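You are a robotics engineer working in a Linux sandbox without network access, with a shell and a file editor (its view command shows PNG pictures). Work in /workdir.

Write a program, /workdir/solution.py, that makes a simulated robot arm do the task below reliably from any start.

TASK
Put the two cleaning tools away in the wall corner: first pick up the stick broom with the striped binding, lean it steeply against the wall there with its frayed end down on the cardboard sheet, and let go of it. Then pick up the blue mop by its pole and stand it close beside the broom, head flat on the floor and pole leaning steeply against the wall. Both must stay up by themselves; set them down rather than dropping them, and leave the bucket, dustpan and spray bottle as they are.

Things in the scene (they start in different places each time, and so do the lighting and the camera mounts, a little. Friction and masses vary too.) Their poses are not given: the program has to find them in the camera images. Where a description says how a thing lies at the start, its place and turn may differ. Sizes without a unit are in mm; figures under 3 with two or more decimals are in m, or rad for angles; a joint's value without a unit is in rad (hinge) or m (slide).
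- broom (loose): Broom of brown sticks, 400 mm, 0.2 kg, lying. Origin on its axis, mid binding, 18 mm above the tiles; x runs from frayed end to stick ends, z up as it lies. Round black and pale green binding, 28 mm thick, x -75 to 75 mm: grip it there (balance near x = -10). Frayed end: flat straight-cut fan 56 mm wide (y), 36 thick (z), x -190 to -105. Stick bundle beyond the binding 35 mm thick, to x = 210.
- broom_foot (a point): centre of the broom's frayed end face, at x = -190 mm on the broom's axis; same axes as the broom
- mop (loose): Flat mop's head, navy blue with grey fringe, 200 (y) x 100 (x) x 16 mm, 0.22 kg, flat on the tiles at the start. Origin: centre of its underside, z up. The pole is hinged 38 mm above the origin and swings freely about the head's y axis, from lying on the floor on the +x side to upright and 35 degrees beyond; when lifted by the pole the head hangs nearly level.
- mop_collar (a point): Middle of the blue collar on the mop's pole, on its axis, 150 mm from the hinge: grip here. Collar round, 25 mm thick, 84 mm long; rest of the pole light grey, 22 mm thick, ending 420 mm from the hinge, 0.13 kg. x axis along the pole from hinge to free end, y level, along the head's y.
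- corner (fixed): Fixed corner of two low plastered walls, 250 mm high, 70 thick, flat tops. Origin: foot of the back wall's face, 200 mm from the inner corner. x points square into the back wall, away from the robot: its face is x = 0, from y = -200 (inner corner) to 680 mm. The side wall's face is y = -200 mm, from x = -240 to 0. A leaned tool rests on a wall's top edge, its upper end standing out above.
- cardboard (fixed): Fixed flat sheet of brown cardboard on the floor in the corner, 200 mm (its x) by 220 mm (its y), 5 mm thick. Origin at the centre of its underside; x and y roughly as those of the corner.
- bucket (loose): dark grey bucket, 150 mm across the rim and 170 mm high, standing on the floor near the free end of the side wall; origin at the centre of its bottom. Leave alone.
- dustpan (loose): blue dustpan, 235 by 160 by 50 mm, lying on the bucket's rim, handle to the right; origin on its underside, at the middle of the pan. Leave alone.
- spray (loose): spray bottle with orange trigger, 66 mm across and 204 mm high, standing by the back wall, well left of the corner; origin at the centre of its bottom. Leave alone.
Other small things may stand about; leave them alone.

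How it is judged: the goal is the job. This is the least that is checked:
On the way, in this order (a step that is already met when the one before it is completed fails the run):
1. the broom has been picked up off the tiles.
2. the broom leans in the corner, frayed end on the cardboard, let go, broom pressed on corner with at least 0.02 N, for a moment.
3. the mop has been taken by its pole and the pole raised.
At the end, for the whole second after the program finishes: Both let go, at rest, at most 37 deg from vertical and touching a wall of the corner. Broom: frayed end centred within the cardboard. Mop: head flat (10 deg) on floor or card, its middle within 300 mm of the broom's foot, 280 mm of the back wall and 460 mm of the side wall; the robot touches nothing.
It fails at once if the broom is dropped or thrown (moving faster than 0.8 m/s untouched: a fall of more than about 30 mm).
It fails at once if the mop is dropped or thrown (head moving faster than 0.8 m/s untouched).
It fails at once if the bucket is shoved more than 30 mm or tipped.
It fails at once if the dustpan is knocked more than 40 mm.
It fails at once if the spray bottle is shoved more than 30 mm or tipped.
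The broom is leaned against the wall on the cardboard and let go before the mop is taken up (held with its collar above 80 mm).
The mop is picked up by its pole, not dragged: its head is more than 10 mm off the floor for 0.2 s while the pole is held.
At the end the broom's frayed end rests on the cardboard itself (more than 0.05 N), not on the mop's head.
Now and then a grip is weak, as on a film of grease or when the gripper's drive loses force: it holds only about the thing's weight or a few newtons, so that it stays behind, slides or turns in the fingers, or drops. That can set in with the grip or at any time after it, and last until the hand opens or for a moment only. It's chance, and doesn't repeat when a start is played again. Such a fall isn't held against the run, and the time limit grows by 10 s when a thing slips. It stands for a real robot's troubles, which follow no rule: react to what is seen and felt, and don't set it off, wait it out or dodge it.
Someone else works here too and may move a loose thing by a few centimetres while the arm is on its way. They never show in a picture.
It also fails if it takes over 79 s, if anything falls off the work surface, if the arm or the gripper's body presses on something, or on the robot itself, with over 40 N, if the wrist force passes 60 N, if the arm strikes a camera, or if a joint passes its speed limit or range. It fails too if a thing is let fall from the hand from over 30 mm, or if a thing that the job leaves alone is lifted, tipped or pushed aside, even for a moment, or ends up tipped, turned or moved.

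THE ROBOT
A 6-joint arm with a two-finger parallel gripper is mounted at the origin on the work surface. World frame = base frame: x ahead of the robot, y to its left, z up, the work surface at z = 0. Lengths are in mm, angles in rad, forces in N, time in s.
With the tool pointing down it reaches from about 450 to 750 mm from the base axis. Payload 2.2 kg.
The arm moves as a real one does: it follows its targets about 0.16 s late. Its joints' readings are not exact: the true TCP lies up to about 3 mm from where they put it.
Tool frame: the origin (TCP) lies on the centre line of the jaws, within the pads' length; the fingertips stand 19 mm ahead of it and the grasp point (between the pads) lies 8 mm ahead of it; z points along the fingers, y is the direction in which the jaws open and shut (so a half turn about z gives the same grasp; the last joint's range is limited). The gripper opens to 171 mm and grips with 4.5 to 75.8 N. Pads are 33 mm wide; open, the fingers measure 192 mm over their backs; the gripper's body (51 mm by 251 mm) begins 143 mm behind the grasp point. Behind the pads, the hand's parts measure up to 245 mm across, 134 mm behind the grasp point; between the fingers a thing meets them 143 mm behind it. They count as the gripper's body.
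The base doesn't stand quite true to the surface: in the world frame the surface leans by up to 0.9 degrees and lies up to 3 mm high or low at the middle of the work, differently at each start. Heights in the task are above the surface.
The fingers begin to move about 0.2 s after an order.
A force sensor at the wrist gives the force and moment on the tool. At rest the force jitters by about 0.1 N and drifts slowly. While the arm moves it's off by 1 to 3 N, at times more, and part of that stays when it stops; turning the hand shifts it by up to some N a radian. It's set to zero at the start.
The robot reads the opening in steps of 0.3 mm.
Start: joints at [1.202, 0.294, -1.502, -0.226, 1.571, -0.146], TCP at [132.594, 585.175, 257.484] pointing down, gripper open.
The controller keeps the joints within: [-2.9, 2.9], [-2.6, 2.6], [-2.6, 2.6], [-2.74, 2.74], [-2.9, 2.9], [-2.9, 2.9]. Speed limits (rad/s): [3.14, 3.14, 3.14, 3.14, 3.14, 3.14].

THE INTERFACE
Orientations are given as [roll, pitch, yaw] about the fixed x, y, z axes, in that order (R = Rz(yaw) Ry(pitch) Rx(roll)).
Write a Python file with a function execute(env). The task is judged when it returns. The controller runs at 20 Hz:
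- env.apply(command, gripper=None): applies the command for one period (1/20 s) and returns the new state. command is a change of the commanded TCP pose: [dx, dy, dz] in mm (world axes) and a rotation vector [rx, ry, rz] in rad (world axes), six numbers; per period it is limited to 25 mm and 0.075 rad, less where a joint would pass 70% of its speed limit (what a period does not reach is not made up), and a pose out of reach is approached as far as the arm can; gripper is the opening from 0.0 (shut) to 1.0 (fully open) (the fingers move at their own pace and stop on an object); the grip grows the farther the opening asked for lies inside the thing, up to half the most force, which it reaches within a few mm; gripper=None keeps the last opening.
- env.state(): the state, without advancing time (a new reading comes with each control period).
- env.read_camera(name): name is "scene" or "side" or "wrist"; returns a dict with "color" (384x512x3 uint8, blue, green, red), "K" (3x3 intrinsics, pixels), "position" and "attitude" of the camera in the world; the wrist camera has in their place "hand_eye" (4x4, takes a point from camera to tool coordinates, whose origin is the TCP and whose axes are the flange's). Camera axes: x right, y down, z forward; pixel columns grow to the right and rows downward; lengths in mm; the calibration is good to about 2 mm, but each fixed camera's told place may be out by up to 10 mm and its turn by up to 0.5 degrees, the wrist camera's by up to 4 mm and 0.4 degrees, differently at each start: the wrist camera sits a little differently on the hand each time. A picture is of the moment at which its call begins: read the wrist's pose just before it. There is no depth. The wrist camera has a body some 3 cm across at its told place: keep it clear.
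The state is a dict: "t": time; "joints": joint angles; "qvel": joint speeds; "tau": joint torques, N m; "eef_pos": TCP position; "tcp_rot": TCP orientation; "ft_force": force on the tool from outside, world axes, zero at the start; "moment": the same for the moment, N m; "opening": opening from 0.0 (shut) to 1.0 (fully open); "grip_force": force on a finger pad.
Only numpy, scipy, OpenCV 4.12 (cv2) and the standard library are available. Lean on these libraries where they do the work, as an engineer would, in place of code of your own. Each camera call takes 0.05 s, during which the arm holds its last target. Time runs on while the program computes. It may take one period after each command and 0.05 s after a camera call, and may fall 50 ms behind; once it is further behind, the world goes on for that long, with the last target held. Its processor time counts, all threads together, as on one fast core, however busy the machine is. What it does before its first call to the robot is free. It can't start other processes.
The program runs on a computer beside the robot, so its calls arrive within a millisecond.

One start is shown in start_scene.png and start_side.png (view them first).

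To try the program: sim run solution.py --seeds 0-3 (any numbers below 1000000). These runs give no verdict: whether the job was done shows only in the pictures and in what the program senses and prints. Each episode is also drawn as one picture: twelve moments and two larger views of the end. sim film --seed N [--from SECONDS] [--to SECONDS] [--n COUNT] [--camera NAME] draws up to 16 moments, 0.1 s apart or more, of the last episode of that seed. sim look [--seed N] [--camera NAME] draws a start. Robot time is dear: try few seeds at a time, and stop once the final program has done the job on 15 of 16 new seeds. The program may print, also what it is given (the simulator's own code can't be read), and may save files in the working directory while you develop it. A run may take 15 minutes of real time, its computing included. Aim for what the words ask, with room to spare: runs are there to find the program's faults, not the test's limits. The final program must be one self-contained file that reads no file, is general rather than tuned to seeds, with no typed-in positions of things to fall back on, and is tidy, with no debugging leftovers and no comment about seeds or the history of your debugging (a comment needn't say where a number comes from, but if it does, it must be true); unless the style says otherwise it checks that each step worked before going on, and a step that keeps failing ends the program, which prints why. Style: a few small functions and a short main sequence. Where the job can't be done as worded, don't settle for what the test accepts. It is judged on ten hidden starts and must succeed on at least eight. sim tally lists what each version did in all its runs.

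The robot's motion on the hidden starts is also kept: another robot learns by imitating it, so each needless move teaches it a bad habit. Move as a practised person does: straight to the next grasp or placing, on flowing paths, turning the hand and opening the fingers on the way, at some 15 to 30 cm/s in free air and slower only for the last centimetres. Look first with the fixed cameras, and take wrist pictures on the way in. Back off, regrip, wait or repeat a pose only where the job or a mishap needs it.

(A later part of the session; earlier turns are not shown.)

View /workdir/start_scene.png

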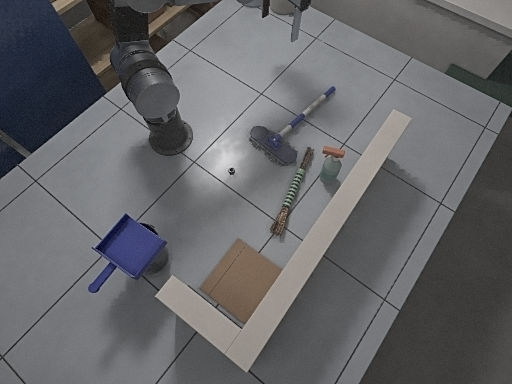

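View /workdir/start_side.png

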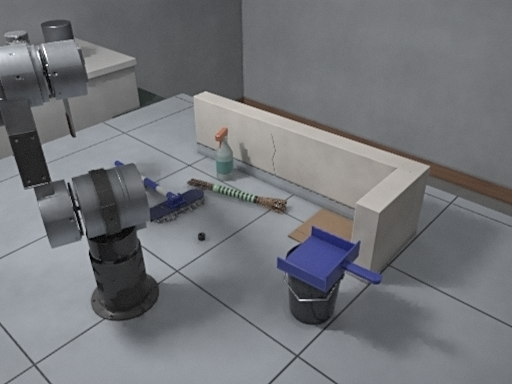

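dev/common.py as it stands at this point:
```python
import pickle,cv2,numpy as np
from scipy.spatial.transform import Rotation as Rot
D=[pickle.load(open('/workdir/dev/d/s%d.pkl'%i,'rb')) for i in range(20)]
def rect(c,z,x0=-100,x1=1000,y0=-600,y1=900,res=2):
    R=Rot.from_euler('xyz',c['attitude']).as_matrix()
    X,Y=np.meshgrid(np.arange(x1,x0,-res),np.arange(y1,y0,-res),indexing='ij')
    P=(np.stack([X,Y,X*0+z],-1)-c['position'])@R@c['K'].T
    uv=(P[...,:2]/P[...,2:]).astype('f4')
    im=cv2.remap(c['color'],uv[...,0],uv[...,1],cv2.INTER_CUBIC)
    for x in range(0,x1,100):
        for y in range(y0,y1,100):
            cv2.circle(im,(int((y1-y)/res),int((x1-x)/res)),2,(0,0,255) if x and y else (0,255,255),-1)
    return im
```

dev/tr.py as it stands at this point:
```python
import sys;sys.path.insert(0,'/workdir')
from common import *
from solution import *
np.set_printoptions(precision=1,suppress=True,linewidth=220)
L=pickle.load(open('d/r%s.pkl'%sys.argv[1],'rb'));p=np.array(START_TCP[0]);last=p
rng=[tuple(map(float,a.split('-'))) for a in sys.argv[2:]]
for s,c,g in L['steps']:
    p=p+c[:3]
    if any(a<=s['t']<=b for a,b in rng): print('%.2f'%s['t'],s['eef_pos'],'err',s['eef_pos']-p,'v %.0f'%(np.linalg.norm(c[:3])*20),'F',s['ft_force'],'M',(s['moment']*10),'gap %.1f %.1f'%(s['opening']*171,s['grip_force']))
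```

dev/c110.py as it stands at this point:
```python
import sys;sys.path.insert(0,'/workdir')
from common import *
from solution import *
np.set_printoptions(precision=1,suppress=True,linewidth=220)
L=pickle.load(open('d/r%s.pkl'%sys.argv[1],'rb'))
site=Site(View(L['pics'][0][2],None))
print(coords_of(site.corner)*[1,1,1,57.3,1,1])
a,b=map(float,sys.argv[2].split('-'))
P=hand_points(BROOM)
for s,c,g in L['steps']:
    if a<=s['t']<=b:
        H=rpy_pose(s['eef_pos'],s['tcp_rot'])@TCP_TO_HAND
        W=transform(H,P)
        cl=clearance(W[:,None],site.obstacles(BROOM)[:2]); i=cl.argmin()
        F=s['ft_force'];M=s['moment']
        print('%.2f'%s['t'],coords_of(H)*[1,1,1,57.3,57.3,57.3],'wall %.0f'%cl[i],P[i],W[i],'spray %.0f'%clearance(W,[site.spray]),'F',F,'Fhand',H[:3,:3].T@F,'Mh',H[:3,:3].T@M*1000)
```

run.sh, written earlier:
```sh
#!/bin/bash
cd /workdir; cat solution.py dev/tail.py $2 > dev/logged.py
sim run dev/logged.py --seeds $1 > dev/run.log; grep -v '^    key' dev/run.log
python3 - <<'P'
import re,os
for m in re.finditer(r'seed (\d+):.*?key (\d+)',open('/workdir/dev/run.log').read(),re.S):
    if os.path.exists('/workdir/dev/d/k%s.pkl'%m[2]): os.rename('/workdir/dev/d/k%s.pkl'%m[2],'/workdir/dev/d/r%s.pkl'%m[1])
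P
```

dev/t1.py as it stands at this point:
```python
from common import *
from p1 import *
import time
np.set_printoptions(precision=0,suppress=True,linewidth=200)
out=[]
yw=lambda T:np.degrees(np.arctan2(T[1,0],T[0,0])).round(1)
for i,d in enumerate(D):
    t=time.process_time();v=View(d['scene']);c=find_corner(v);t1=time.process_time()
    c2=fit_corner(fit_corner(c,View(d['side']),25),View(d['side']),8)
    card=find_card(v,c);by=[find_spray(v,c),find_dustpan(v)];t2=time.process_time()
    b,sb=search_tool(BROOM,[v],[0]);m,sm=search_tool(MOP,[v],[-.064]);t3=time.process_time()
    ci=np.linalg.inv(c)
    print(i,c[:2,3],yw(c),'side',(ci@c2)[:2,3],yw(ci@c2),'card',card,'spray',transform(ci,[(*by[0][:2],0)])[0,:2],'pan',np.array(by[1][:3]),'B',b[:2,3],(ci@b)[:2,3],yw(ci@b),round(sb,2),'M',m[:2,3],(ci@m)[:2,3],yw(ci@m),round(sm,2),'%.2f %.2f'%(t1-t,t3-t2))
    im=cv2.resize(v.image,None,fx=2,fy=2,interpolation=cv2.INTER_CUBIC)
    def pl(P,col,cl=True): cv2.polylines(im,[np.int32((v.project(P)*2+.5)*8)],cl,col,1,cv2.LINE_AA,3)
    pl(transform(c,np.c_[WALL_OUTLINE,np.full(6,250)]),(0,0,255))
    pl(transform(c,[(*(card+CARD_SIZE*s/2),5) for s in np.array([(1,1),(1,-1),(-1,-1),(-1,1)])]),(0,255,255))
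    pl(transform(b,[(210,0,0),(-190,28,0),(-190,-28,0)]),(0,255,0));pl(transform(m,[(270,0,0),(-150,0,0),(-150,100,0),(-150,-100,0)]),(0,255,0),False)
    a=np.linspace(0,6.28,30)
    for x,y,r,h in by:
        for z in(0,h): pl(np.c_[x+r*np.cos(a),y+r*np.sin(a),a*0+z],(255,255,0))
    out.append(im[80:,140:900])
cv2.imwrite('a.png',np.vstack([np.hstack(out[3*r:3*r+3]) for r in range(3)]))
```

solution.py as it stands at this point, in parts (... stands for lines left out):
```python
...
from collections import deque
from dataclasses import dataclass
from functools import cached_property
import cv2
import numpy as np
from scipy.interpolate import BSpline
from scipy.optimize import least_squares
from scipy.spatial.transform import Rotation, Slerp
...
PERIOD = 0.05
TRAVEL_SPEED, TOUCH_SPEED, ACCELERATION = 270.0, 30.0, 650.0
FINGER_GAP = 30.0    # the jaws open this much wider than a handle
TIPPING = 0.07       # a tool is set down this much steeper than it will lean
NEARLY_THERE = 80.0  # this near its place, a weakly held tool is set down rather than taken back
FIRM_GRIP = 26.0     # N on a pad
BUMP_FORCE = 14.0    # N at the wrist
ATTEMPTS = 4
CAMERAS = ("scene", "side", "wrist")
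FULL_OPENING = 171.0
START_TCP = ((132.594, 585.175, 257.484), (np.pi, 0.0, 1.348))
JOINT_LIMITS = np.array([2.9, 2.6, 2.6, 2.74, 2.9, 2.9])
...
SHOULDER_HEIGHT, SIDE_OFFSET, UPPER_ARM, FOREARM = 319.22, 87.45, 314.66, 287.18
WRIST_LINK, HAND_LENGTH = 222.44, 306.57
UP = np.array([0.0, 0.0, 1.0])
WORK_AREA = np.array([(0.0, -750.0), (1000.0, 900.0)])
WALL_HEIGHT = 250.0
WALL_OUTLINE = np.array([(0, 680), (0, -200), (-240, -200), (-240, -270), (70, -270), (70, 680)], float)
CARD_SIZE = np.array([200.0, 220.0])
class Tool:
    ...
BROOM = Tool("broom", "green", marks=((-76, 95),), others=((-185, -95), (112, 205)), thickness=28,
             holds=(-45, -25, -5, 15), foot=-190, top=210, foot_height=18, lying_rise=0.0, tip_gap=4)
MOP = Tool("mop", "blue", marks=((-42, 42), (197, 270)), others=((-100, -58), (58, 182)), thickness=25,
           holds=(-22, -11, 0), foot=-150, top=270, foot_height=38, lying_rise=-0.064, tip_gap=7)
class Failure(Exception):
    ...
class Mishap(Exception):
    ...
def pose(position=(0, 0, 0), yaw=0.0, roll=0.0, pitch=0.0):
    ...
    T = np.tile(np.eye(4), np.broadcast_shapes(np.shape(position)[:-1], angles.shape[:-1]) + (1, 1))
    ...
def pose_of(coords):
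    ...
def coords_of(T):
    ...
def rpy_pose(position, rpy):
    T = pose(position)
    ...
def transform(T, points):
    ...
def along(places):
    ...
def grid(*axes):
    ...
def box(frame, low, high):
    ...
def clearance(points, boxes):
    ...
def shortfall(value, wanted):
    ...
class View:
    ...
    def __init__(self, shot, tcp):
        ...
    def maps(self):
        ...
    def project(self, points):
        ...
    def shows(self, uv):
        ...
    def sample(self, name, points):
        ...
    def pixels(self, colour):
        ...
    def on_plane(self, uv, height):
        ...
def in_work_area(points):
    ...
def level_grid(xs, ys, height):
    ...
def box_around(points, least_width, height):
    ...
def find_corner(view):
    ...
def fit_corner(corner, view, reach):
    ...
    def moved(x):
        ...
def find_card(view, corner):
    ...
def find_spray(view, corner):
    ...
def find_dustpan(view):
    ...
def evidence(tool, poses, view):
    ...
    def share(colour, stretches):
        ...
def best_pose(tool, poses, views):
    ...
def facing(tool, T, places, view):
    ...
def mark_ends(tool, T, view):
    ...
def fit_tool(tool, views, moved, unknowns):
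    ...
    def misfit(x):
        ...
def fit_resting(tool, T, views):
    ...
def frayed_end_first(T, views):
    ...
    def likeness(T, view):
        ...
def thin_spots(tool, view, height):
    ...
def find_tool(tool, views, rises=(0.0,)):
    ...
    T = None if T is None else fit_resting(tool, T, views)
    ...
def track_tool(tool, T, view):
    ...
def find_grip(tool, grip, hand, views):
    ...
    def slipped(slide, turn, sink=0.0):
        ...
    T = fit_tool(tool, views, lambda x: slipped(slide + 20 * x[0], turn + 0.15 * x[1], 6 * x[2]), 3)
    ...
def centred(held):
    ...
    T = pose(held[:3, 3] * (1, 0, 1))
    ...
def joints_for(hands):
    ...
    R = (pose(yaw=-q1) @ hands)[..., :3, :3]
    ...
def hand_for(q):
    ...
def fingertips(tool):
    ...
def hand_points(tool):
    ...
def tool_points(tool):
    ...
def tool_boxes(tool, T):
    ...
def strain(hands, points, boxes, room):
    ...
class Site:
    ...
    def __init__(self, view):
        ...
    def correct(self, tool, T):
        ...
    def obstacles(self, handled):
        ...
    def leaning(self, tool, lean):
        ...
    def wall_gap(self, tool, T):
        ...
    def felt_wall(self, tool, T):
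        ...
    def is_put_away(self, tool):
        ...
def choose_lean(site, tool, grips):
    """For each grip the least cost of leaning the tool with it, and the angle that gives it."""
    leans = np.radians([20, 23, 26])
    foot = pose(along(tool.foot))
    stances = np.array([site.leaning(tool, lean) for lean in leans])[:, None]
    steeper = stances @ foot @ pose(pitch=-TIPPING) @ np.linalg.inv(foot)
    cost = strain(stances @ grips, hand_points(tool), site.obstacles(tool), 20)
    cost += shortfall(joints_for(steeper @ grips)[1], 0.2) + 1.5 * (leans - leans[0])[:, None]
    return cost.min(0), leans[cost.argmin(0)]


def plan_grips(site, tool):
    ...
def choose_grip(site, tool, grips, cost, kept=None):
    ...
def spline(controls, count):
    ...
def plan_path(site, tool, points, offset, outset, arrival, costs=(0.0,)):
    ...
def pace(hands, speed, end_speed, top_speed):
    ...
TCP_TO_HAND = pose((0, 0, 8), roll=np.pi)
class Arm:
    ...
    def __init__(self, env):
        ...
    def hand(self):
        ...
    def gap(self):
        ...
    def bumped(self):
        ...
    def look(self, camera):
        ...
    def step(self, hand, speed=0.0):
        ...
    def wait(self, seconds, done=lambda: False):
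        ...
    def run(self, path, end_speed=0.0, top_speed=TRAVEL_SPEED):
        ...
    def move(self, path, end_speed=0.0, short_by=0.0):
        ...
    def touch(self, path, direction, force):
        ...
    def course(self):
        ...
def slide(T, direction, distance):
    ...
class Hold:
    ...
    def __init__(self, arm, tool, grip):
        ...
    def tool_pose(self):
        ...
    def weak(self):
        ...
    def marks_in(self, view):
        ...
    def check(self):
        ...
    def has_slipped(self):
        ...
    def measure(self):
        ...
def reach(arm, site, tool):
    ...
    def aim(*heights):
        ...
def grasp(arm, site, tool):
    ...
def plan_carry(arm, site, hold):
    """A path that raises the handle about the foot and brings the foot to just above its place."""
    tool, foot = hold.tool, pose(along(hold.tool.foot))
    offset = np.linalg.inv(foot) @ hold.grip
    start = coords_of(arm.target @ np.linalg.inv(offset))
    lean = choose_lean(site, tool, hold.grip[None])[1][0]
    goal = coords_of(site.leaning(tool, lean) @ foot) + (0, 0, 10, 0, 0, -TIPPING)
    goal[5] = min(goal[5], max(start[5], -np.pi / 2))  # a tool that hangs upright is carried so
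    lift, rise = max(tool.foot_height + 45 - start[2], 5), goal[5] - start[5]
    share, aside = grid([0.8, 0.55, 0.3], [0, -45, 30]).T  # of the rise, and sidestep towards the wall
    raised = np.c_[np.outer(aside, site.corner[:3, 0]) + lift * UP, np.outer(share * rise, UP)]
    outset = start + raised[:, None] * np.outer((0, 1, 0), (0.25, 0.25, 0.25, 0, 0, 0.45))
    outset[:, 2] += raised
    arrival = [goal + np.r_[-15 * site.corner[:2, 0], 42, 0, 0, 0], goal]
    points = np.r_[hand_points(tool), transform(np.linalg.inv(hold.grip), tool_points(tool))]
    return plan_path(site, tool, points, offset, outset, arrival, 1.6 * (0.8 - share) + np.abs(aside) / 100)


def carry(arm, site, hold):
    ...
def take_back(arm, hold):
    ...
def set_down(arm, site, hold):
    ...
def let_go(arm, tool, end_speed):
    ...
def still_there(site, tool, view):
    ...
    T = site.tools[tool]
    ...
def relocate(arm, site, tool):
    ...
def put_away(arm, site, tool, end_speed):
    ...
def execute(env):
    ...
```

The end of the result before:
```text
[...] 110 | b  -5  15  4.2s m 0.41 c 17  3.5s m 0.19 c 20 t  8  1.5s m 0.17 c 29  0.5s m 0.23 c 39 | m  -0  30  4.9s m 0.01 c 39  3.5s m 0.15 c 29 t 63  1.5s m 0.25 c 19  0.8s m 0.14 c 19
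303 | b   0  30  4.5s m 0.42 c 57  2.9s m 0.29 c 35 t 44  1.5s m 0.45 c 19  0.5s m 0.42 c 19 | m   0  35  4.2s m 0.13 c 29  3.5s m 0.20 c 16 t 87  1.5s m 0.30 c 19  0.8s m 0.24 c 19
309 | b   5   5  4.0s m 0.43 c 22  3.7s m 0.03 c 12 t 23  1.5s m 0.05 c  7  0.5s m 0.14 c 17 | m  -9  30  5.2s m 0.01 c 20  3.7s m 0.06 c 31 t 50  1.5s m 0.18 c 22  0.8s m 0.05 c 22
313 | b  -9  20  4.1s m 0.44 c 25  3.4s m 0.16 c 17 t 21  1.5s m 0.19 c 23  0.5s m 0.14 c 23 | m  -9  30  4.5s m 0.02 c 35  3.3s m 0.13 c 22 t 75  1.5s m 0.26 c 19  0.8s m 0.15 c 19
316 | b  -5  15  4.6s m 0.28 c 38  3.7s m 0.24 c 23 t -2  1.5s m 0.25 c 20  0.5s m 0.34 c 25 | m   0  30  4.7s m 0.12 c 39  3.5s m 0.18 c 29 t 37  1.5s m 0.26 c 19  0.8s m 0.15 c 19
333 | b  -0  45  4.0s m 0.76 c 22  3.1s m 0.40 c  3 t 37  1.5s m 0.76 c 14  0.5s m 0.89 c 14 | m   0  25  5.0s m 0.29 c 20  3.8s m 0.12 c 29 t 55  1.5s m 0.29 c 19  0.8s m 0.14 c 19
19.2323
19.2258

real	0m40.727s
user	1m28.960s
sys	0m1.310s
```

```bash
cd /workdir/dev; cat > g1.py <<'E'
import sys;sys.path.insert(0,'/workdir')
from common import *
from solution import *
ims=[]
for n in sys.argv[1:]:
    c=pickle.load(open('d/x%s.pkl'%n,'rb'));v=View(c,None);s=Site(v);im=cv2.resize(c['color'],None,fx=2,fy=2,interpolation=cv2.INTER_CUBIC)
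    for T,h in (s.spray,s.dustpan):
        P=transform(np.linalg.inv(T),grid([-1,1],[-1,1],[1])[[0,1,3,2]]*h)
        cv2.polylines(im,[np.int32(v.project(P)*2)],True,(0,255,0),1)
    print(n,coords_of(s.tools[BROOM]).round(2),np.linalg.inv(s.spray[0])[:2,3].round(),s.spray[1].round(),coords_of(s.corner).round(2),s.dustpan[1].round())
    ims.append(im[100:740,100:800])
cv2.imwrite('a.png',np.vstack([np.hstack(ims[:2]),np.hstack(ims[2:])]))
E
python3 g1.py 333 316 309 326
```

View /workdir/dev/a.png

```text
333 [459.93  94.3   18.     1.52   0.     0.  ] [564. 107.] [ 37.  34. 128.] [ 6.3185e+02 -3.4646e+02  0.0000e+00 -5.0000e-02  0.0000e+00  0.0000e+00] [ 85. 117. 138.]
316 [489.68 -46.03  18.     1.45   0.     0.  ] [557. 124.] [ 34.  34. 128.] [ 6.3751e+02 -3.1823e+02  0.0000e+00 -3.0000e-02  0.0000e+00  0.0000e+00] [ 87. 115. 138.]
309 [469.83 162.97  18.     1.4    0.     0.  ] [563. 211.] [ 34.  39. 128.] [ 6.0897e+02 -2.5109e+02  0.0000e+00 -1.1000e-01  0.0000e+00  0.0000e+00] [123.  87. 138.]
326 [ 409.03 -112.92   18.      1.47    0.      0.  ] [573. 209.] [ 34.  37. 128.] [ 6.4721e+02 -2.5376e+02  0.0000e+00 -3.0000e-02  0.0000e+00  0.0000e+00] [ 86. 118. 138.]
```

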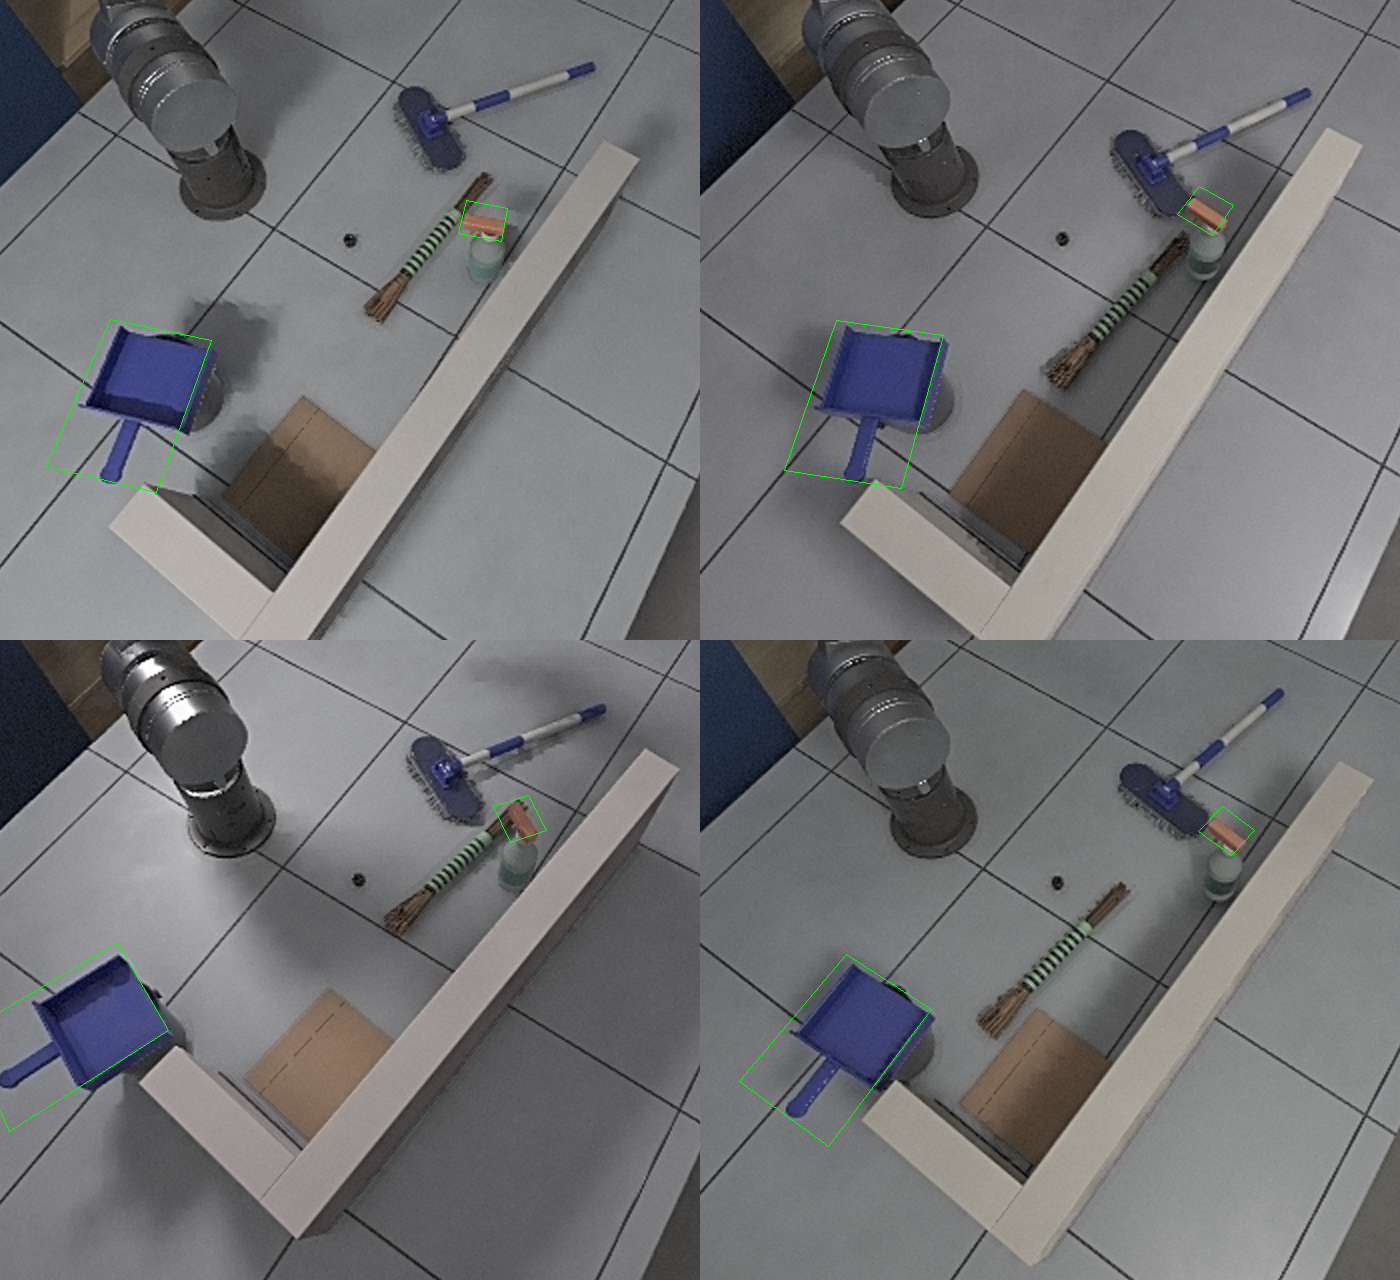

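```bash
cd /workdir && python3 - <<'P'
s=open('solution.py').read()
def rep(a,b):
    global s
    assert s.count(a)==1,a
    s=s.replace(a,b)
rep('''    cost = strain(stances @ grips, hand_points(tool), site.obstacles(tool), 20)
    cost += shortfall(joints_for(steeper @ grips)[1], 0.2) + 1.5 * (leans - leans[0])[:, None]
''','''    cost = sum(strain(T @ grips, hand_points(tool), site.obstacles(tool), 20) for T in (stances, steeper))
    cost += 1.5 * (leans - leans[0])[:, None]
''')
rep('''grid([0.8, 0.55, 0.3], [0, -45, 30]).T  # of the rise, and sidestep towards the wall''','''grid([0.8, 0.5, 0.15], [0, 45, 100]).T  # of the rise, and sidestep away from the wall''')
rep("np.outer(aside, site.corner[:3, 0])","np.outer(aside, -site.corner[:3, 0])")
rep("np.abs(aside) / 100","aside / 100")
open('solution.py','w').write(s)
P
cd dev; python3 - <<'P'
s=open('mock.py').read()
s=s.replace("notes=[];","""import time
tm={}
def timed(n):
    f=getattr(S,n)
    def g(*a):
        t=time.process_time();r=f(*a);tm.setdefault(n,[]).append(time.process_time()-t);return r
    setattr(S,n,g)
timed('plan_carry');timed('plan_grips')
notes=[];""")+"print({k:np.mean(v) for k,v in tm.items()})\n"
open('mock.py','w').write(s)
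P
export OMP_NUM_THREADS=1 OPENBLAS_NUM_THREADS=1; python3 mock.py 0 0 > m_after.txt & python3 mock.py 1 25 > m_n.txt; wait; grep -v '|' m_after.txt; grep -E '^(110|313|309|333|303|316|9|2) +\|' m_after.txt; for f in m_before.txt m_after.txt; do grep '|' $f | grep -oE '[0-9.]+s' | tr -d s | awk '{t+=$1}END{print t/62}'; done; echo; grep -v '|' m_n.txt; grep -c '|' m_n.txt
```

```text
2 broom1 tool obs4/8 at 0.00: 4
9 broom1 tool obs3/8 at 0.00: -3
110 broom1 tool obs4/8 at 0.00: 9
111 broom1 tool obs6/8 at 0.02: 9
309 broom0 hand obs4/8 at 0.71: 12
309 broom1 hand obs4/8 at 0.00: 14
316 broom1 tool obs4/8 at 0.00: -2
317 broom1 tool obs4/8 at 0.00: 8
322 broom1 tool obs4/8 at 0.00: 8
326 broom2 hand obs0/8 at 0.97: 14
326 broom3 hand obs0/8 at 0.00: 14
333 broom1 hand obs4/8 at 0.11: 6
333 broom2 hand obs0/8 at 0.97: 14
333 broom3 hand obs0/8 at 0.00: 14
337 broom1 tool obs4/8 at 0.12: 6
{'plan_grips': np.float64(0.019939807145161362), 'plan_carry': np.float64(0.046190618266128934)}
2   | b   0  25  4.5s m 0.34 c 39  3.0s m 0.24 c 34 t  4  1.5s m 0.41 c 26  0.5s m 0.31 c 26 | m  -5  20  4.8s m 0.04 c 31  3.7s m 0.03 c 28 t 35  1.5s m 0.05 c 35  0.8s m 0.01 c 35
9   | b   0  30  4.4s m 0.63 c 60  2.9s m 0.52 c 35 t -3  1.5s m 0.61 c 19  0.5s m 0.60 c 19 | m  -5  30  4.2s m 0.12 c 29  3.6s m 0.22 c 29 t 83  1.5s m 0.49 c 19  0.8s m 0.41 c 19
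110 | b  -5  15  4.2s m 0.41 c 17  3.0s m 0.19 c 19 t  9  1.5s m 0.22 c 30  0.5s m 0.20 c 47 | m  -0  30  4.8s m 0.01 c 39  3.5s m 0.17 c 29 t 51  1.5s m 0.25 c 19  0.8s m 0.14 c 19
303 | b   0  30  4.5s m 0.42 c 57  2.9s m 0.29 c 35 t 44  1.5s m 0.45 c 19  0.5s m 0.42 c 19 | m   0  35  4.2s m 0.13 c 29  3.2s m 0.19 c 17 t 69  1.5s m 0.30 c 19  0.8s m 0.24 c 19
309 | b   0  10  4.0s m 0.39 c 12  3.5s m 0.03 c 14 t 23  1.5s m 0.05 c 31  0.5s m 0.11 c 34 | m -14  30  5.2s m 0.01 c 36  3.6s m 0.08 c 31 t 48  1.5s m 0.19 c 22  0.8s m 0.06 c 22
313 | b  -9  20  4.1s m 0.44 c 25  3.4s m 0.16 c 17 t 21  1.5s m 0.19 c 23  0.5s m 0.14 c 23 | m  -9  30  4.5s m 0.02 c 35  3.3s m 0.14 c 22 t 68  1.5s m 0.26 c 19  0.8s m 0.15 c 19
316 | b  -5  15  4.6s m 0.28 c 38  3.7s m 0.22 c 23 t -2  1.5s m 0.25 c 20  0.5s m 0.34 c 25 | m   0  30  4.7s m 0.12 c 39  3.6s m 0.15 c 29 t 28  1.5s m 0.26 c 19  0.8s m 0.15 c 19
333 | b  -0  45  4.0s m 0.76 c 22  3.2s m 0.31 c  6 t 36  1.5s m 0.76 c 14  0.5s m 0.89 c 14 | m   0  25  5.0s m 0.29 c 20  3.8s m 0.13 c 29 t 59  1.5s m 0.29 c 19  0.8s m 0.14 c 19
19.2323
19.229

1 mop1 tool obs3/7 at 0.00: -0
2 broom1 tool obs4/8 at 0.00: -2
7 broom1 tool obs3/8 at 0.00: 13
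9 broom1 tool obs3/8 at 0.00: 8
110 broom1 tool obs5/8 at 0.00: 9
301 broom1 tool obs4/8 at 0.00: 10
309 broom0 hand obs5/8 at 0.66: 12
309 broom1 hand obs5/8 at 0.00: 14
309 broom1 tool obs4/8 at 0.00: 10
315 broom2 hand obs0/8 at 0.97: 14
315 broom3 hand obs0/8 at 0.00: 14
316 broom1 tool obs5/8 at 0.00: -2
317 broom1 tool obs5/8 at 0.00: 8
317 mop1 tool obs3/7 at 0.00: 10
322 broom1 tool obs5/8 at 0.00: 8
326 broom2 hand obs0/8 at 0.97: 14
326 broom3 hand obs0/8 at 0.00: 14
330 broom1 tool obs4/8 at 0.00: 6
330 broom2 hand obs0/8 at 0.97: 14
330 broom3 hand obs0/8 at 0.00: 14
332 broom1 tool obs6/8 at 0.00: -3
333 broom0 hand obs5/8 at 0.62: 10
333 broom1 hand obs5/8 at 0.11: 3
333 broom1 tool obs3/8 at 0.05: 13
333 broom2 hand obs0/8 at 0.97: 14
333 broom3 hand obs0/8 at 0.00: 14
336 broom2 hand obs0/8 at 0.97: 14
336 broom3 hand obs0/8 at 0.00: 14
337 broom1 tool obs5/8 at 0.14: 6
{'plan_grips': np.float64(0.019508832870967743), 'plan_carry': np.float64(0.045025573693548454)}
62
```

```bash
cd /workdir && sed -i 's/(0.25, 0.25, 0.25, 0, 0, 0.45)/(0.5, 0.5, 0.25, 0, 0, 0.45)/' solution.py; cd dev;export OMP_NUM_THREADS=1 OPENBLAS_NUM_THREADS=1; sed -i "s|^timed('plan_carry')|_pp=S.plan_path\ndef pp(site,tool,points,offset,outset,arrival,costs=(0.,)):\n    r=_pp(site,tool,points,offset,outset,arrival,costs)\n    if len(outset)>1:\n        c=coords_of(r[1]@np.linalg.inv(offset))-outset[0][0];d=(outset[:,1]-outset[:,0]);k=np.linalg.norm(d[:,[0,1,2,5]]/d[:,2:3]*[1,1,1,100]-c[[0,1,2,5]]/c[2]*[1,1,1,100],axis=1).argmin();picks.append((name,tool.name[0],int(k)))\n    return r\nS.plan_path=pp;picks=[]\ntimed('plan_carry')|" mock.py; echo "print([p for p in picks if p[2]])" >> mock.py;  python3 mock.py 0 0 > m_after.txt & python3 mock.py 1 25 > m_n.txt; wait; grep -v '|' m_after.txt | grep -v 'at 0.00';echo;  grep -v '|' m_n.txt | grep -v 'at 0.00'
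```

```text
111 broom1 tool obs6/8 at 0.02: 9
309 broom0 hand obs4/8 at 0.71: 12
326 broom2 hand obs0/8 at 0.97: 14
333 broom1 hand obs4/8 at 0.11: 10
333 broom2 hand obs0/8 at 0.97: 14
337 broom1 tool obs4/8 at 0.12: 6
{'plan_grips': np.float64(0.01890810689516143), 'plan_carry': np.float64(0.04434859472580597)}
[('0', 'm', 6), ('1', 'b', 3), ('1', 'm', 4), ('2', 'm', 7), ('3', 'm', 3), ('4', 'm', 3), ('5', 'm', 3), ('6', 'm', 3), ('7', 'b', 3), ('7', 'm', 3), ('8', 'm', 6), ('13', 'm', 3), ('14', 'b', 3), ('14', 'm', 3), ('15', 'm', 3), ('16', 'm', 3), ('17', 'm', 3), ('18', 'b', 1), ('18', 'm', 3), ('19', 'b', 3), ('110', 'b', 5), ('110', 'm', 6), ('111', 'm', 6), ('300', 'm', 3), ('301', 'b', 1), ('301', 'm', 6), ('302', 'b', 3), ('302', 'm', 3), ('303', 'm', 4), ('304', 'm', 4), ('305', 'm', 3), ('307', 'b', 3), ('307', 'm', 3), ('308', 'm', 3), ('309', 'b', 4), ('309', 'm', 6), ('310', 'm', 3), ('313', 'b', 1), ('313', 'm', 3), ('314', 'm', 3), ('315', 'm', 4), ('316', 'b', 2), ('316', 'm', 3), ('317', 'm', 1), ('318', 'm', 3), ('319', 'm', 3), ('320', 'm', 3), ('321', 'm', 3), ('322', 'm', 3), ('323', 'm', 3), ('324', 'b', 3), ('324', 'm', 3), ('325', 'm', 3), ('326', 'm', 6), ('327', 'm', 3), ('328', 'm', 3), ('329', 'm', 6), ('330', 'm', 3), ('331', 'm', 3), ('332', 'm', 8), ('333', 'b', 2), ('333', 'm', 6), ('334', 'm', 3), ('335', 'm', 3), ('337', 'm', 3), ('338', 'm', 3), ('339', 'm', 3)]

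309 broom0 hand obs5/8 at 0.66: 12
315 broom2 hand obs0/8 at 0.97: 14
326 broom2 hand obs0/8 at 0.97: 14
330 broom2 hand obs0/8 at 0.97: 14
333 broom0 hand obs5/8 at 0.62: 10
333 broom1 hand obs5/8 at 0.11: 5
333 broom1 tool obs3/8 at 0.05: 12
333 broom2 hand obs0/8 at 0.97: 14
336 broom2 hand obs0/8 at 0.97: 14
337 broom1 tool obs5/8 at 0.14: 6
{'plan_grips': np.float64(0.01879470122580655), 'plan_carry': np.float64(0.04461641875000017)}
[('0', 'm', 6), ('1', 'b', 3), ('1', 'm', 5), ('2', 'm', 7), ('3', 'm', 3), ('4', 'm', 3), ('6', 'm', 3), ('8', 'm', 6), ('10', 'm', 3), ('13', 'm', 3), ('14', 'm', 3), ('15', 'm', 3), ('16', 'b', 1), ('16', 'm', 3), ('17', 'm', 3), ('18', 'b', 1), ('18', 'm', 3), ('19', 'b', 3), ('110', 'b', 2), ('110', 'm', 3), ('111', 'm', 7), ('300', 'm', 3), ('301', 'b', 1), ('301', 'm', 3), ('302', 'b', 3), ('303', 'm', 3), ('304', 'm', 4), ('305', 'm', 3), ('306', 'm', 3), ('307', 'b', 3), ('307', 'm', 3), ('308', 'm', 3), ('309', 'b', 4), ('309', 'm', 6), ('313', 'b', 1), ('313', 'm', 3), ('314', 'm', 3), ('315', 'm', 4), ('316', 'b', 2), ('316', 'm', 3), ('317', 'm', 2), ('318', 'm', 3), ('320', 'b', 3), ('320', 'm', 3), ('321', 'm', 3), ('322', 'm', 3), ('323', 'm', 3), ('324', 'b', 3), ('324', 'm', 3), ('325', 'm', 3), ('326', 'm', 6), ('327', 'm', 3), ('328', 'm', 3), ('329', 'm', 6), ('330', 'b', 1), ('330', 'm', 3), ('331', 'm', 3), ('332', 'b', 1), ('332', 'm', 8), ('333', 'b', 1), ('333', 'm', 6), ('334', 'm', 3), ('337', 'm', 8), ('339', 'm', 3)]
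```

```bash
cd /workdir && sed -i 's/grid(\[0.8, 0.5, 0.15\]/grid([0.8, 0.55, 0.3]/' solution.py && grep -n -A20 '^def plan_carry' solution.py && dev/run.sh 110 && dev/run.sh 333 && dev/run.sh 309
```

```text
773:def plan_carry(arm, site, hold):
774-    """A path that raises the handle about the foot and brings the foot to just above its place."""
775-    tool, foot = hold.tool, pose(along(hold.tool.foot))
776-    offset = np.linalg.inv(foot) @ hold.grip
777-    start = coords_of(arm.target @ np.linalg.inv(offset))
778-    lean = choose_lean(site, tool, hold.grip[None])[1][0]
779-    goal = coords_of(site.leaning(tool, lean) @ foot) + (0, 0, 10, 0, 0, -TIPPING)
780-    goal[5] = min(goal[5], max(start[5], -np.pi / 2))  # a tool that hangs upright is carried so
781-    lift, rise = max(tool.foot_height + 45 - start[2], 5), goal[5] - start[5]
782-    share, aside = grid([0.8, 0.55, 0.3], [0, 45, 100]).T  # of the rise, and sidestep away from the wall
783-    raised = np.c_[np.outer(aside, -site.corner[:3, 0]) + lift * UP, np.outer(share * rise, UP)]
784-    outset = start + raised[:, None] * np.outer((0, 1, 0), (0.5, 0.5, 0.25, 0, 0, 0.45))
785-    outset[:, 2] += raised
786-    arrival = [goal + np.r_[-15 * site.corner[:2, 0], 42, 0, 0, 0], goal]
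787-    points = np.r_[hand_points(tool), transform(np.linalg.inv(hold.grip), tool_points(tool))]
788-    return plan_path(site, tool, points, offset, outset, arrival, 1.6 * (0.8 - share) + aside / 100)
789-
790-
791-def carry(arm, site, hold):
792-    """Carry the tool to its place, planning anew after a slip; if the grip stays bad, take the tool back."""
793-    for slips in range(3):
seed 110: ran (25.06 s, 0.11 s of it while the program computed)
  peaks (forces smoothed over 0.04 s; joint_speed as a share of its limit): {'wrist_N': 5.73, 'joint_speed': 0.5}
  printed:
    0.00   find_corner [ 651.3 -230.4    0.    -1.3    0.     0. ]
    0.00   find_spray (array([567., 197.]), array([42., 34.]))
    0.00   find_tool [516.1 113.5  18.   99.2   0.    0. ]
    0.00   find_tool [373.3 426.4  28.4  64.9   0.    3.7]
    0.00 reach
    2.66   track_tool [508.1 115.1  18.   99.3   0.    0. ]
    3.11   track_tool [508.2 114.4  18.   99.2   0.    0. ]
    0.00   grasp [-45.    0.2   2.9   0.   -4.6  10. ]
    4.76 plan_carry
    8.16 set_down
       foot [-127.  -38.   12.] lean 25.5 wall -3.8 
    9.86 let_go
    10.66   still_there True
    10.66 reach
    13.96   track_tool [360.9 434.6  28.4  64.9   0.    3.7]
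    14.36   track_tool [361.4 433.8  28.4  64.5   0.    3.7]
    10.66   grasp [-10.9  -0.   -3.6  -0.   -0.   30. ]
    16.01 plan_carry
    19.56 set_down
       foot [-107.  161.   39.] lean 23.7 wall 3.7 
    21.46 let_go
    22.56   still_there True
    22.56   still_there True
    both tools lean in the corner
    end 22.56
seed 110 drawn, picture: /workdir/pics/film_96_110.png
1 run
seed 333: ran (25.79 s, 0.09 s of it while the program computed)
  peaks (forces smoothed over 0.04 s; joint_speed as a share of its limit): {'wrist_N': 17.58, 'joint_speed': 0.5}
  printed:
    0.00   find_corner [ 631.8 -346.5    0.    -3.1    0.     0. ]
    0.00   find_spray (array([564., 107.]), array([37., 34.]))
    0.00   find_tool [459.9  94.3  18.   87.3   0.    0. ]
    0.00   find_tool [384.8 471.4  28.4  57.9   0.    3.7]
    0.00 reach
    2.44   track_tool [457.3  97.3  18.   85.9   0.    0. ]
    2.89   track_tool [456.4  96.3  18.   84.3   0.    0. ]
    0.00   grasp [14.9 -0.   7.7  0.   0.  45. ]
    4.54 plan_carry
    7.64 set_down
       foot [-115.  -39.    8.] lean 23.3 wall -1.4 
    9.59 let_go
    10.39   still_there True
    10.39 reach
    13.69   track_tool [382.4 471.5  28.4  57.2   0.    3.7]
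    14.14   track_tool [382.2 467.7  28.4  57.2   0.    3.7]
    10.39   grasp [-11.3   0.   -1.    0.    0.   25.1]
    15.79 plan_carry
    19.69 set_down
       foot [-104.  162.   34.] lean 23.1 wall 13.9 
    22.19 let_go
    23.29   still_there True
    23.29   still_there True
    both tools lean in the corner
    end 23.29
seed 333 drawn, picture: /workdir/pics/film_97_333.png
1 run
seed 309: ran (25.61 s, 0.11 s of it while the program computed)
  peaks (forces smoothed over 0.04 s; joint_speed as a share of its limit): {'wrist_N': 7.83, 'joint_speed': 0.5}
  printed:
    0.00   find_corner [ 609.  -251.1    0.    -6.2    0.     0. ]
    0.00   find_spray (array([563., 211.]), array([34., 39.]))
    0.00   find_tool [469.8 163.   18.   80.2   0.    0. ]
    0.00   find_tool [400.8 468.3  28.4  61.3   0.    3.7]
    0.00 reach
    2.41   track_tool [460.6 160.7  18.   78.9   0.    0. ]
    2.86   track_tool [461.1 159.6  18.   79.2   0.    0. ]
    0.00   grasp [-45.   0.   0.   0.  -0.  10.]
    4.51 plan_carry
    7.96 set_down
       foot [-126.  -40.   11.] lean 25.4 wall -3.7 
    9.71 let_go
    10.51   still_there True
    10.51 reach
    14.01   track_tool [396.7 461.2  28.4  61.3   0.    3.7]
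    14.46   track_tool [397.2 459.6  28.4  61.    0.    3.7]
    10.51   grasp [-21.9   0.9   3.6   0.  -13.8  30. ]
    16.11 plan_carry
    19.81 set_down
       foot [-98. 159.  37.] lean 21.7 wall 8.0 
    22.01 let_go
    23.11   still_there True
    23.11   still_there True
    both tools lean in the corner
    end 23.11
seed 309 drawn, picture: /workdir/pics/film_98_309.png
1 run
```

```bash
cd /workdir/dev && cat > pk.py <<'E'
import sys,pickle,numpy as np
for n in sys.argv[1:]:
    L=pickle.load(open('d/r%s.pkl'%n,'rb'));print(n,[(round(s['t'],2),s['ft_force'].round().tolist()) for s,c,g in L['steps'] if np.linalg.norm(s['ft_force'])>8])
E
python3 pk.py 333; python3 tr.py 333 20.8-22.4; python3 c110.py 333 21.3-21.9; python3 ends.py 2>&1 | tail -1; cat ends.py
```

View /workdir/pics/film_97_333.png

```text
333 [(4.24, [-4.0, 1.0, 7.0]), (4.29, [-9.0, 2.0, 12.0]), (4.34, [-6.0, 2.0, 9.0]), (9.54, [-10.0, 5.0, 5.0]), (9.59, [-17.0, 8.0, 9.0]), (9.64, [-14.0, 5.0, 7.0]), (9.69, [-9.0, 3.0, 5.0]), (15.39, [-2.0, -1.0, 12.0]), (15.44, [-3.0, -2.0, 11.0]), (15.49, [-3.0, -2.0, 12.0]), (15.54, [-6.0, 0.0, 13.0])]
20.84 [ 582.6 -181.7  171.5] err [-1.9  0.2 -0.4] v 13 F [ 0.   0.2 -2.2] M [ 1.2 15.6 -0.6] gap 23.9 37.9
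20.89 [ 583.  -181.6  171.4] err [-2.1  0.3 -0.4] v 13 F [-0.3  0.1 -2.4] M [ 1.1 16.2 -0.4] gap 23.9 37.9
20.94 [ 583.5 -181.6  171.2] err [-2.2  0.4 -0.4] v 13 F [ 0.   0.4 -2.5] M [ 1.3 17.4  0. ] gap 23.9 37.9
20.99 [ 584.1 -181.6  171.1] err [-2.3  0.5 -0.4] v 13 F [-0.3  0.5 -2.9] M [ 1.1 18.2  0.3] gap 23.9 37.9
21.04 [ 584.7 -181.6  171.1] err [-2.2  0.4 -0.2] v 13 F [-0.2  0.2 -3.1] M [ 1.1 18.1  0.2] gap 23.9 37.9
21.09 [ 585.4 -181.7  171.1] err [-2.1  0.4  0. ] v 13 F [-0.4  0.4 -2.9] M [ 1.1 18.   0.2] gap 23.9 37.9
21.14 [ 586.1 -181.8  171.1] err [-2.1  0.3  0.2] v 13 F [-0.6  0.3 -2.8] M [ 1.2 17.9  0.3] gap 23.9 37.9
21.19 [ 586.8 -181.9  171. ] err [-2.   0.3  0.3] v 13 F [-0.6  0.8 -2.8] M [ 1.1 17.8  0.3] gap 23.9 37.9
21.24 [ 587.4 -181.9  170.9] err [-2.   0.3  0.3] v 13 F [-0.4  0.5 -2.8] M [ 1.2 17.8  0.2] gap 23.9 37.9
21.29 [ 588.  -182.   170.7] err [-2.   0.2  0.3] v 13 F [-0.3  0.  -3. ] M [ 1.1 17.7  0.2] gap 23.9 37.9
21.34 [ 588.7 -182.   170.6] err [-2.   0.2  0.4] v 13 F [-0.5  0.6 -3. ] M [ 1.1 17.6  0.1] gap 23.9 37.9
21.39 [ 589.3 -182.1  170.4] err [-2.   0.2  0.4] v 13 F [-0.3  0.6 -3. ] M [ 1.1 17.5  0.2] gap 23.9 37.9
21.44 [ 589.9 -182.1  170.2] err [-2.   0.2  0.4] v 13 F [-0.5  0.3 -3.2] M [ 1.2 17.5  0.2] gap 23.9 37.9
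21.49 [ 590.5 -182.2  170. ] err [-2.   0.2  0.4] v 13 F [-0.5  0.3 -3.1] M [ 1.1 17.4  0.2] gap 23.9 37.9
21.54 [ 591.2 -182.2  169.9] err [-2.   0.2  0.4] v 13 F [-0.4  0.8 -2.9] M [ 1.  17.3  0.2] gap 23.9 37.9
21.59 [ 591.8 -182.2  169.7] err [-2.   0.2  0.4] v 13 F [-0.1  0.7 -3.2] M [ 1.  17.2  0.3] gap 23.9 37.9
21.64 [ 592.4 -182.3  169.5] err [-2.   0.2  0.4] v 13 F [ 0.   0.4 -2.7] M [ 1.  17.1  0.2] gap 23.9 37.9
21.69 [ 593.  -182.3  169.3] err [-2.   0.2  0.4] v 13 F [-0.5  0.8 -2.7] M [ 1.  17.   0.2] gap 23.9 37.9
21.74 [ 593.6 -182.3  169.1] err [-2.   0.2  0.4] v 13 F [-0.3  0.1 -3.2] M [ 0.9 16.9  0.2] gap 23.9 37.9
21.79 [ 594.2 -182.4  168.9] err [-2.   0.2  0.5] v 13 F [-0.3  0.5 -2.7] M [ 1.  16.9  0.2] gap 23.9 37.9
21.84 [ 594.8 -182.4  168.7] err [-1.9  0.2  0.5] v 13 F [-0.3  0.7 -2.6] M [ 1.  16.8  0.2] gap 23.9 37.9
21.89 [ 595.4 -182.4  168.5] err [-1.9  0.2  0.5] v 13 F [-0.1  0.7 -2.6] M [ 1.  16.7  0.2] gap 23.9 37.9
21.94 [ 596.  -182.5  168.3] err [-1.9  0.2  0.5] v 13 F [-0.6  0.7 -2.5] M [ 1.  16.7  0.2] gap 23.9 37.9
21.99 [ 596.7 -182.5  168.1] err [-1.9  0.2  0.5] v 13 F [-0.   0.4 -3. ] M [ 0.9 16.6  0.2] gap 23.9 37.9
22.04 [ 597.2 -182.6  167.9] err [-2.   0.1  0.5] v 13 F [-2.2  0.7 -2.5] M [ 1.3 17.5  0.3] gap 23.9 37.9
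22.09 [ 597.8 -182.7  167.6] err [-2.   0.1  0.5] v 13 F [-1.6  0.9 -3. ] M [ 0.9 17.6  0.3] gap 23.9 37.9
22.14 [ 598.4 -182.7  167.4] err [-2.1  0.1  0.4] v 13 F [-2.9  0.9 -2.3] M [ 1.1 17.8  0.4] gap 23.9 37.9
22.19 [ 599.  -182.7  167.4] err [ 1.1 -0.1  0.1] v 52 F [-3.1  0.2 -2.6] M [ 2.1 19.5  0.3] gap 23.9 37.9
22.24 [ 599.5 -182.7  168.3] err [ 1.6 -0.   0.9] v 0 F [-1.   0.2 -2.1] M [ 0.9 16.1  0.3] gap 23.9 37.9
22.29 [ 599.4 -182.8  168.7] err [ 1.6 -0.1  1.3] v 0 F [-0.6  0.  -3. ] M [ 0.4 15.9  0. ] gap 23.9 37.9
22.34 [ 599.1 -182.8  168.6] err [ 1.3 -0.1  1.3] v 0 F [-0.4  0.3 -2.7] M [ 0.8 15.8  0.1] gap 23.9 37.9
22.39 [ 598.7 -182.6  167.9] err [0.8 0.1 0.6] v 0 F [-0.6 -0.1 -3. ] M [ 0.9 16.4  0.2] gap 23.9 37.9
[ 631.8 -346.5    0.    -3.1    0.     0. ]
21.34 [ 594.4 -182.3  165.    -3.1    0.   -46.2] wall 27 [ 16.5  37.  -11. ] [ 615.8 -146.4  169.3] spray 133 F [-0.5  0.6 -3. ] Fhand [-2.5  0.6 -1.7] Mh [  18.9 1764.8   -1.8]
21.39 [ 595.  -182.4  164.8   -3.1    0.   -45.9] wall 26 [ 16.5  37.  -11. ] [ 616.4 -146.5  169. ] spray 133 F [-0.3  0.6 -3. ] Fhand [-2.4  0.5 -1.8] Mh [  28.3 1758.5    0.9]
21.44 [ 595.6 -182.4  164.6   -3.1    0.   -45.7] wall 25 [ 16.5  37.  -11. ] [ 617.  -146.5  168.7] spray 133 F [-0.5  0.3 -3.2] Fhand [-2.7  0.3 -1.8] Mh [  29.9 1751.3   -0.8]
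21.49 [ 596.2 -182.5  164.4   -3.1    0.   -45.4] wall 25 [ 16.5  37.  -11. ] [ 617.6 -146.6  168.4] spray 133 F [-0.5  0.3 -3.1] Fhand [-2.5  0.3 -1.8] Mh [  28.6 1739.7    6.2]
21.54 [ 596.8 -182.5  164.2   -3.1   -0.   -45.1] wall 24 [ 16.5  37.  -11. ] [ 618.2 -146.6  168.2] spray 132 F [-0.4  0.8 -2.9] Fhand [-2.3  0.8 -1.8] Mh [  20.8 1733.4    6.5]
21.59 [ 597.4 -182.5  164.    -3.1   -0.   -44.9] wall 24 [ 16.5  37.  -11. ] [ 618.8 -146.6  167.9] spray 132 F [-0.1  0.7 -3.2] Fhand [-2.4  0.7 -2.1] Mh [  23.2 1721.7   13.6]
21.64 [ 598.  -182.6  163.8   -3.1   -0.   -44.6] wall 23 [ 16.5  37.  -11. ] [ 619.4 -146.7  167.6] spray 132 F [ 0.   0.4 -2.7] Fhand [-1.9  0.4 -1.9] Mh [  20.4 1715.     9.5]
21.69 [ 598.6 -182.6  163.6   -3.1   -0.   -44.4] wall 22 [ 16.5  37.  -11. ] [ 620.  -146.7  167.2] spray 131 F [-0.5  0.8 -2.7] Fhand [-2.3  0.8 -1.6] Mh [  22.8 1703.5    7. ]
21.74 [ 599.2 -182.6  163.4   -3.1   -0.   -44.1] wall 22 [ 16.5  37.  -11. ] [ 620.6 -146.7  166.9] spray 131 F [-0.3  0.1 -3.2] Fhand [-2.5  0.1 -2.1] Mh [  16.2 1695.9   11.3]
21.79 [ 599.8 -182.7  163.1   -3.1   -0.   -43.9] wall 21 [ 16.5  37.  -11. ] [ 621.2 -146.8  166.6] spray 131 F [-0.3  0.5 -2.7] Fhand [-2.1  0.5 -1.8] Mh [  19.3 1690.3   12.2]
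21.84 [ 600.3 -182.7  162.9   -3.1   -0.   -43.6] wall 21 [ 16.5  37.  -11. ] [ 621.8 -146.8  166.3] spray 131 F [-0.3  0.7 -2.6] Fhand [-2.   0.7 -1.6] Mh [  21.6 1683.1    2.3]
21.89 [ 600.9 -182.7  162.7   -3.1   -0.   -43.3] wall 20 [ 16.5 -37.  -11. ] [ 618.5 -220.7  166. ] spray 131 F [-0.1  0.7 -2.6] Fhand [-1.9  0.7 -1.8] Mh [  20.5 1673.     6.6]
IndexError: list index out of range
import sys,glob,cv2,numpy as np
ims=[]
for s in range(int(sys.argv[1]),int(sys.argv[2])+1):
    f=max(glob.glob('/workdir/pics/film_*_%d.png'%s),key=lambda f:int(f.split('_')[1]))
    ims.append(cv2.putText(cv2.resize(cv2.imread(f)[675:],None,fx=.8,fy=.8),str(s),(200,30),0,1,(0,0,255),2))
cv2.imwrite('/workdir/dev/a.png',np.vstack([np.hstack(ims[i:i+2]) for i in range(0,len(ims),2)]))
```

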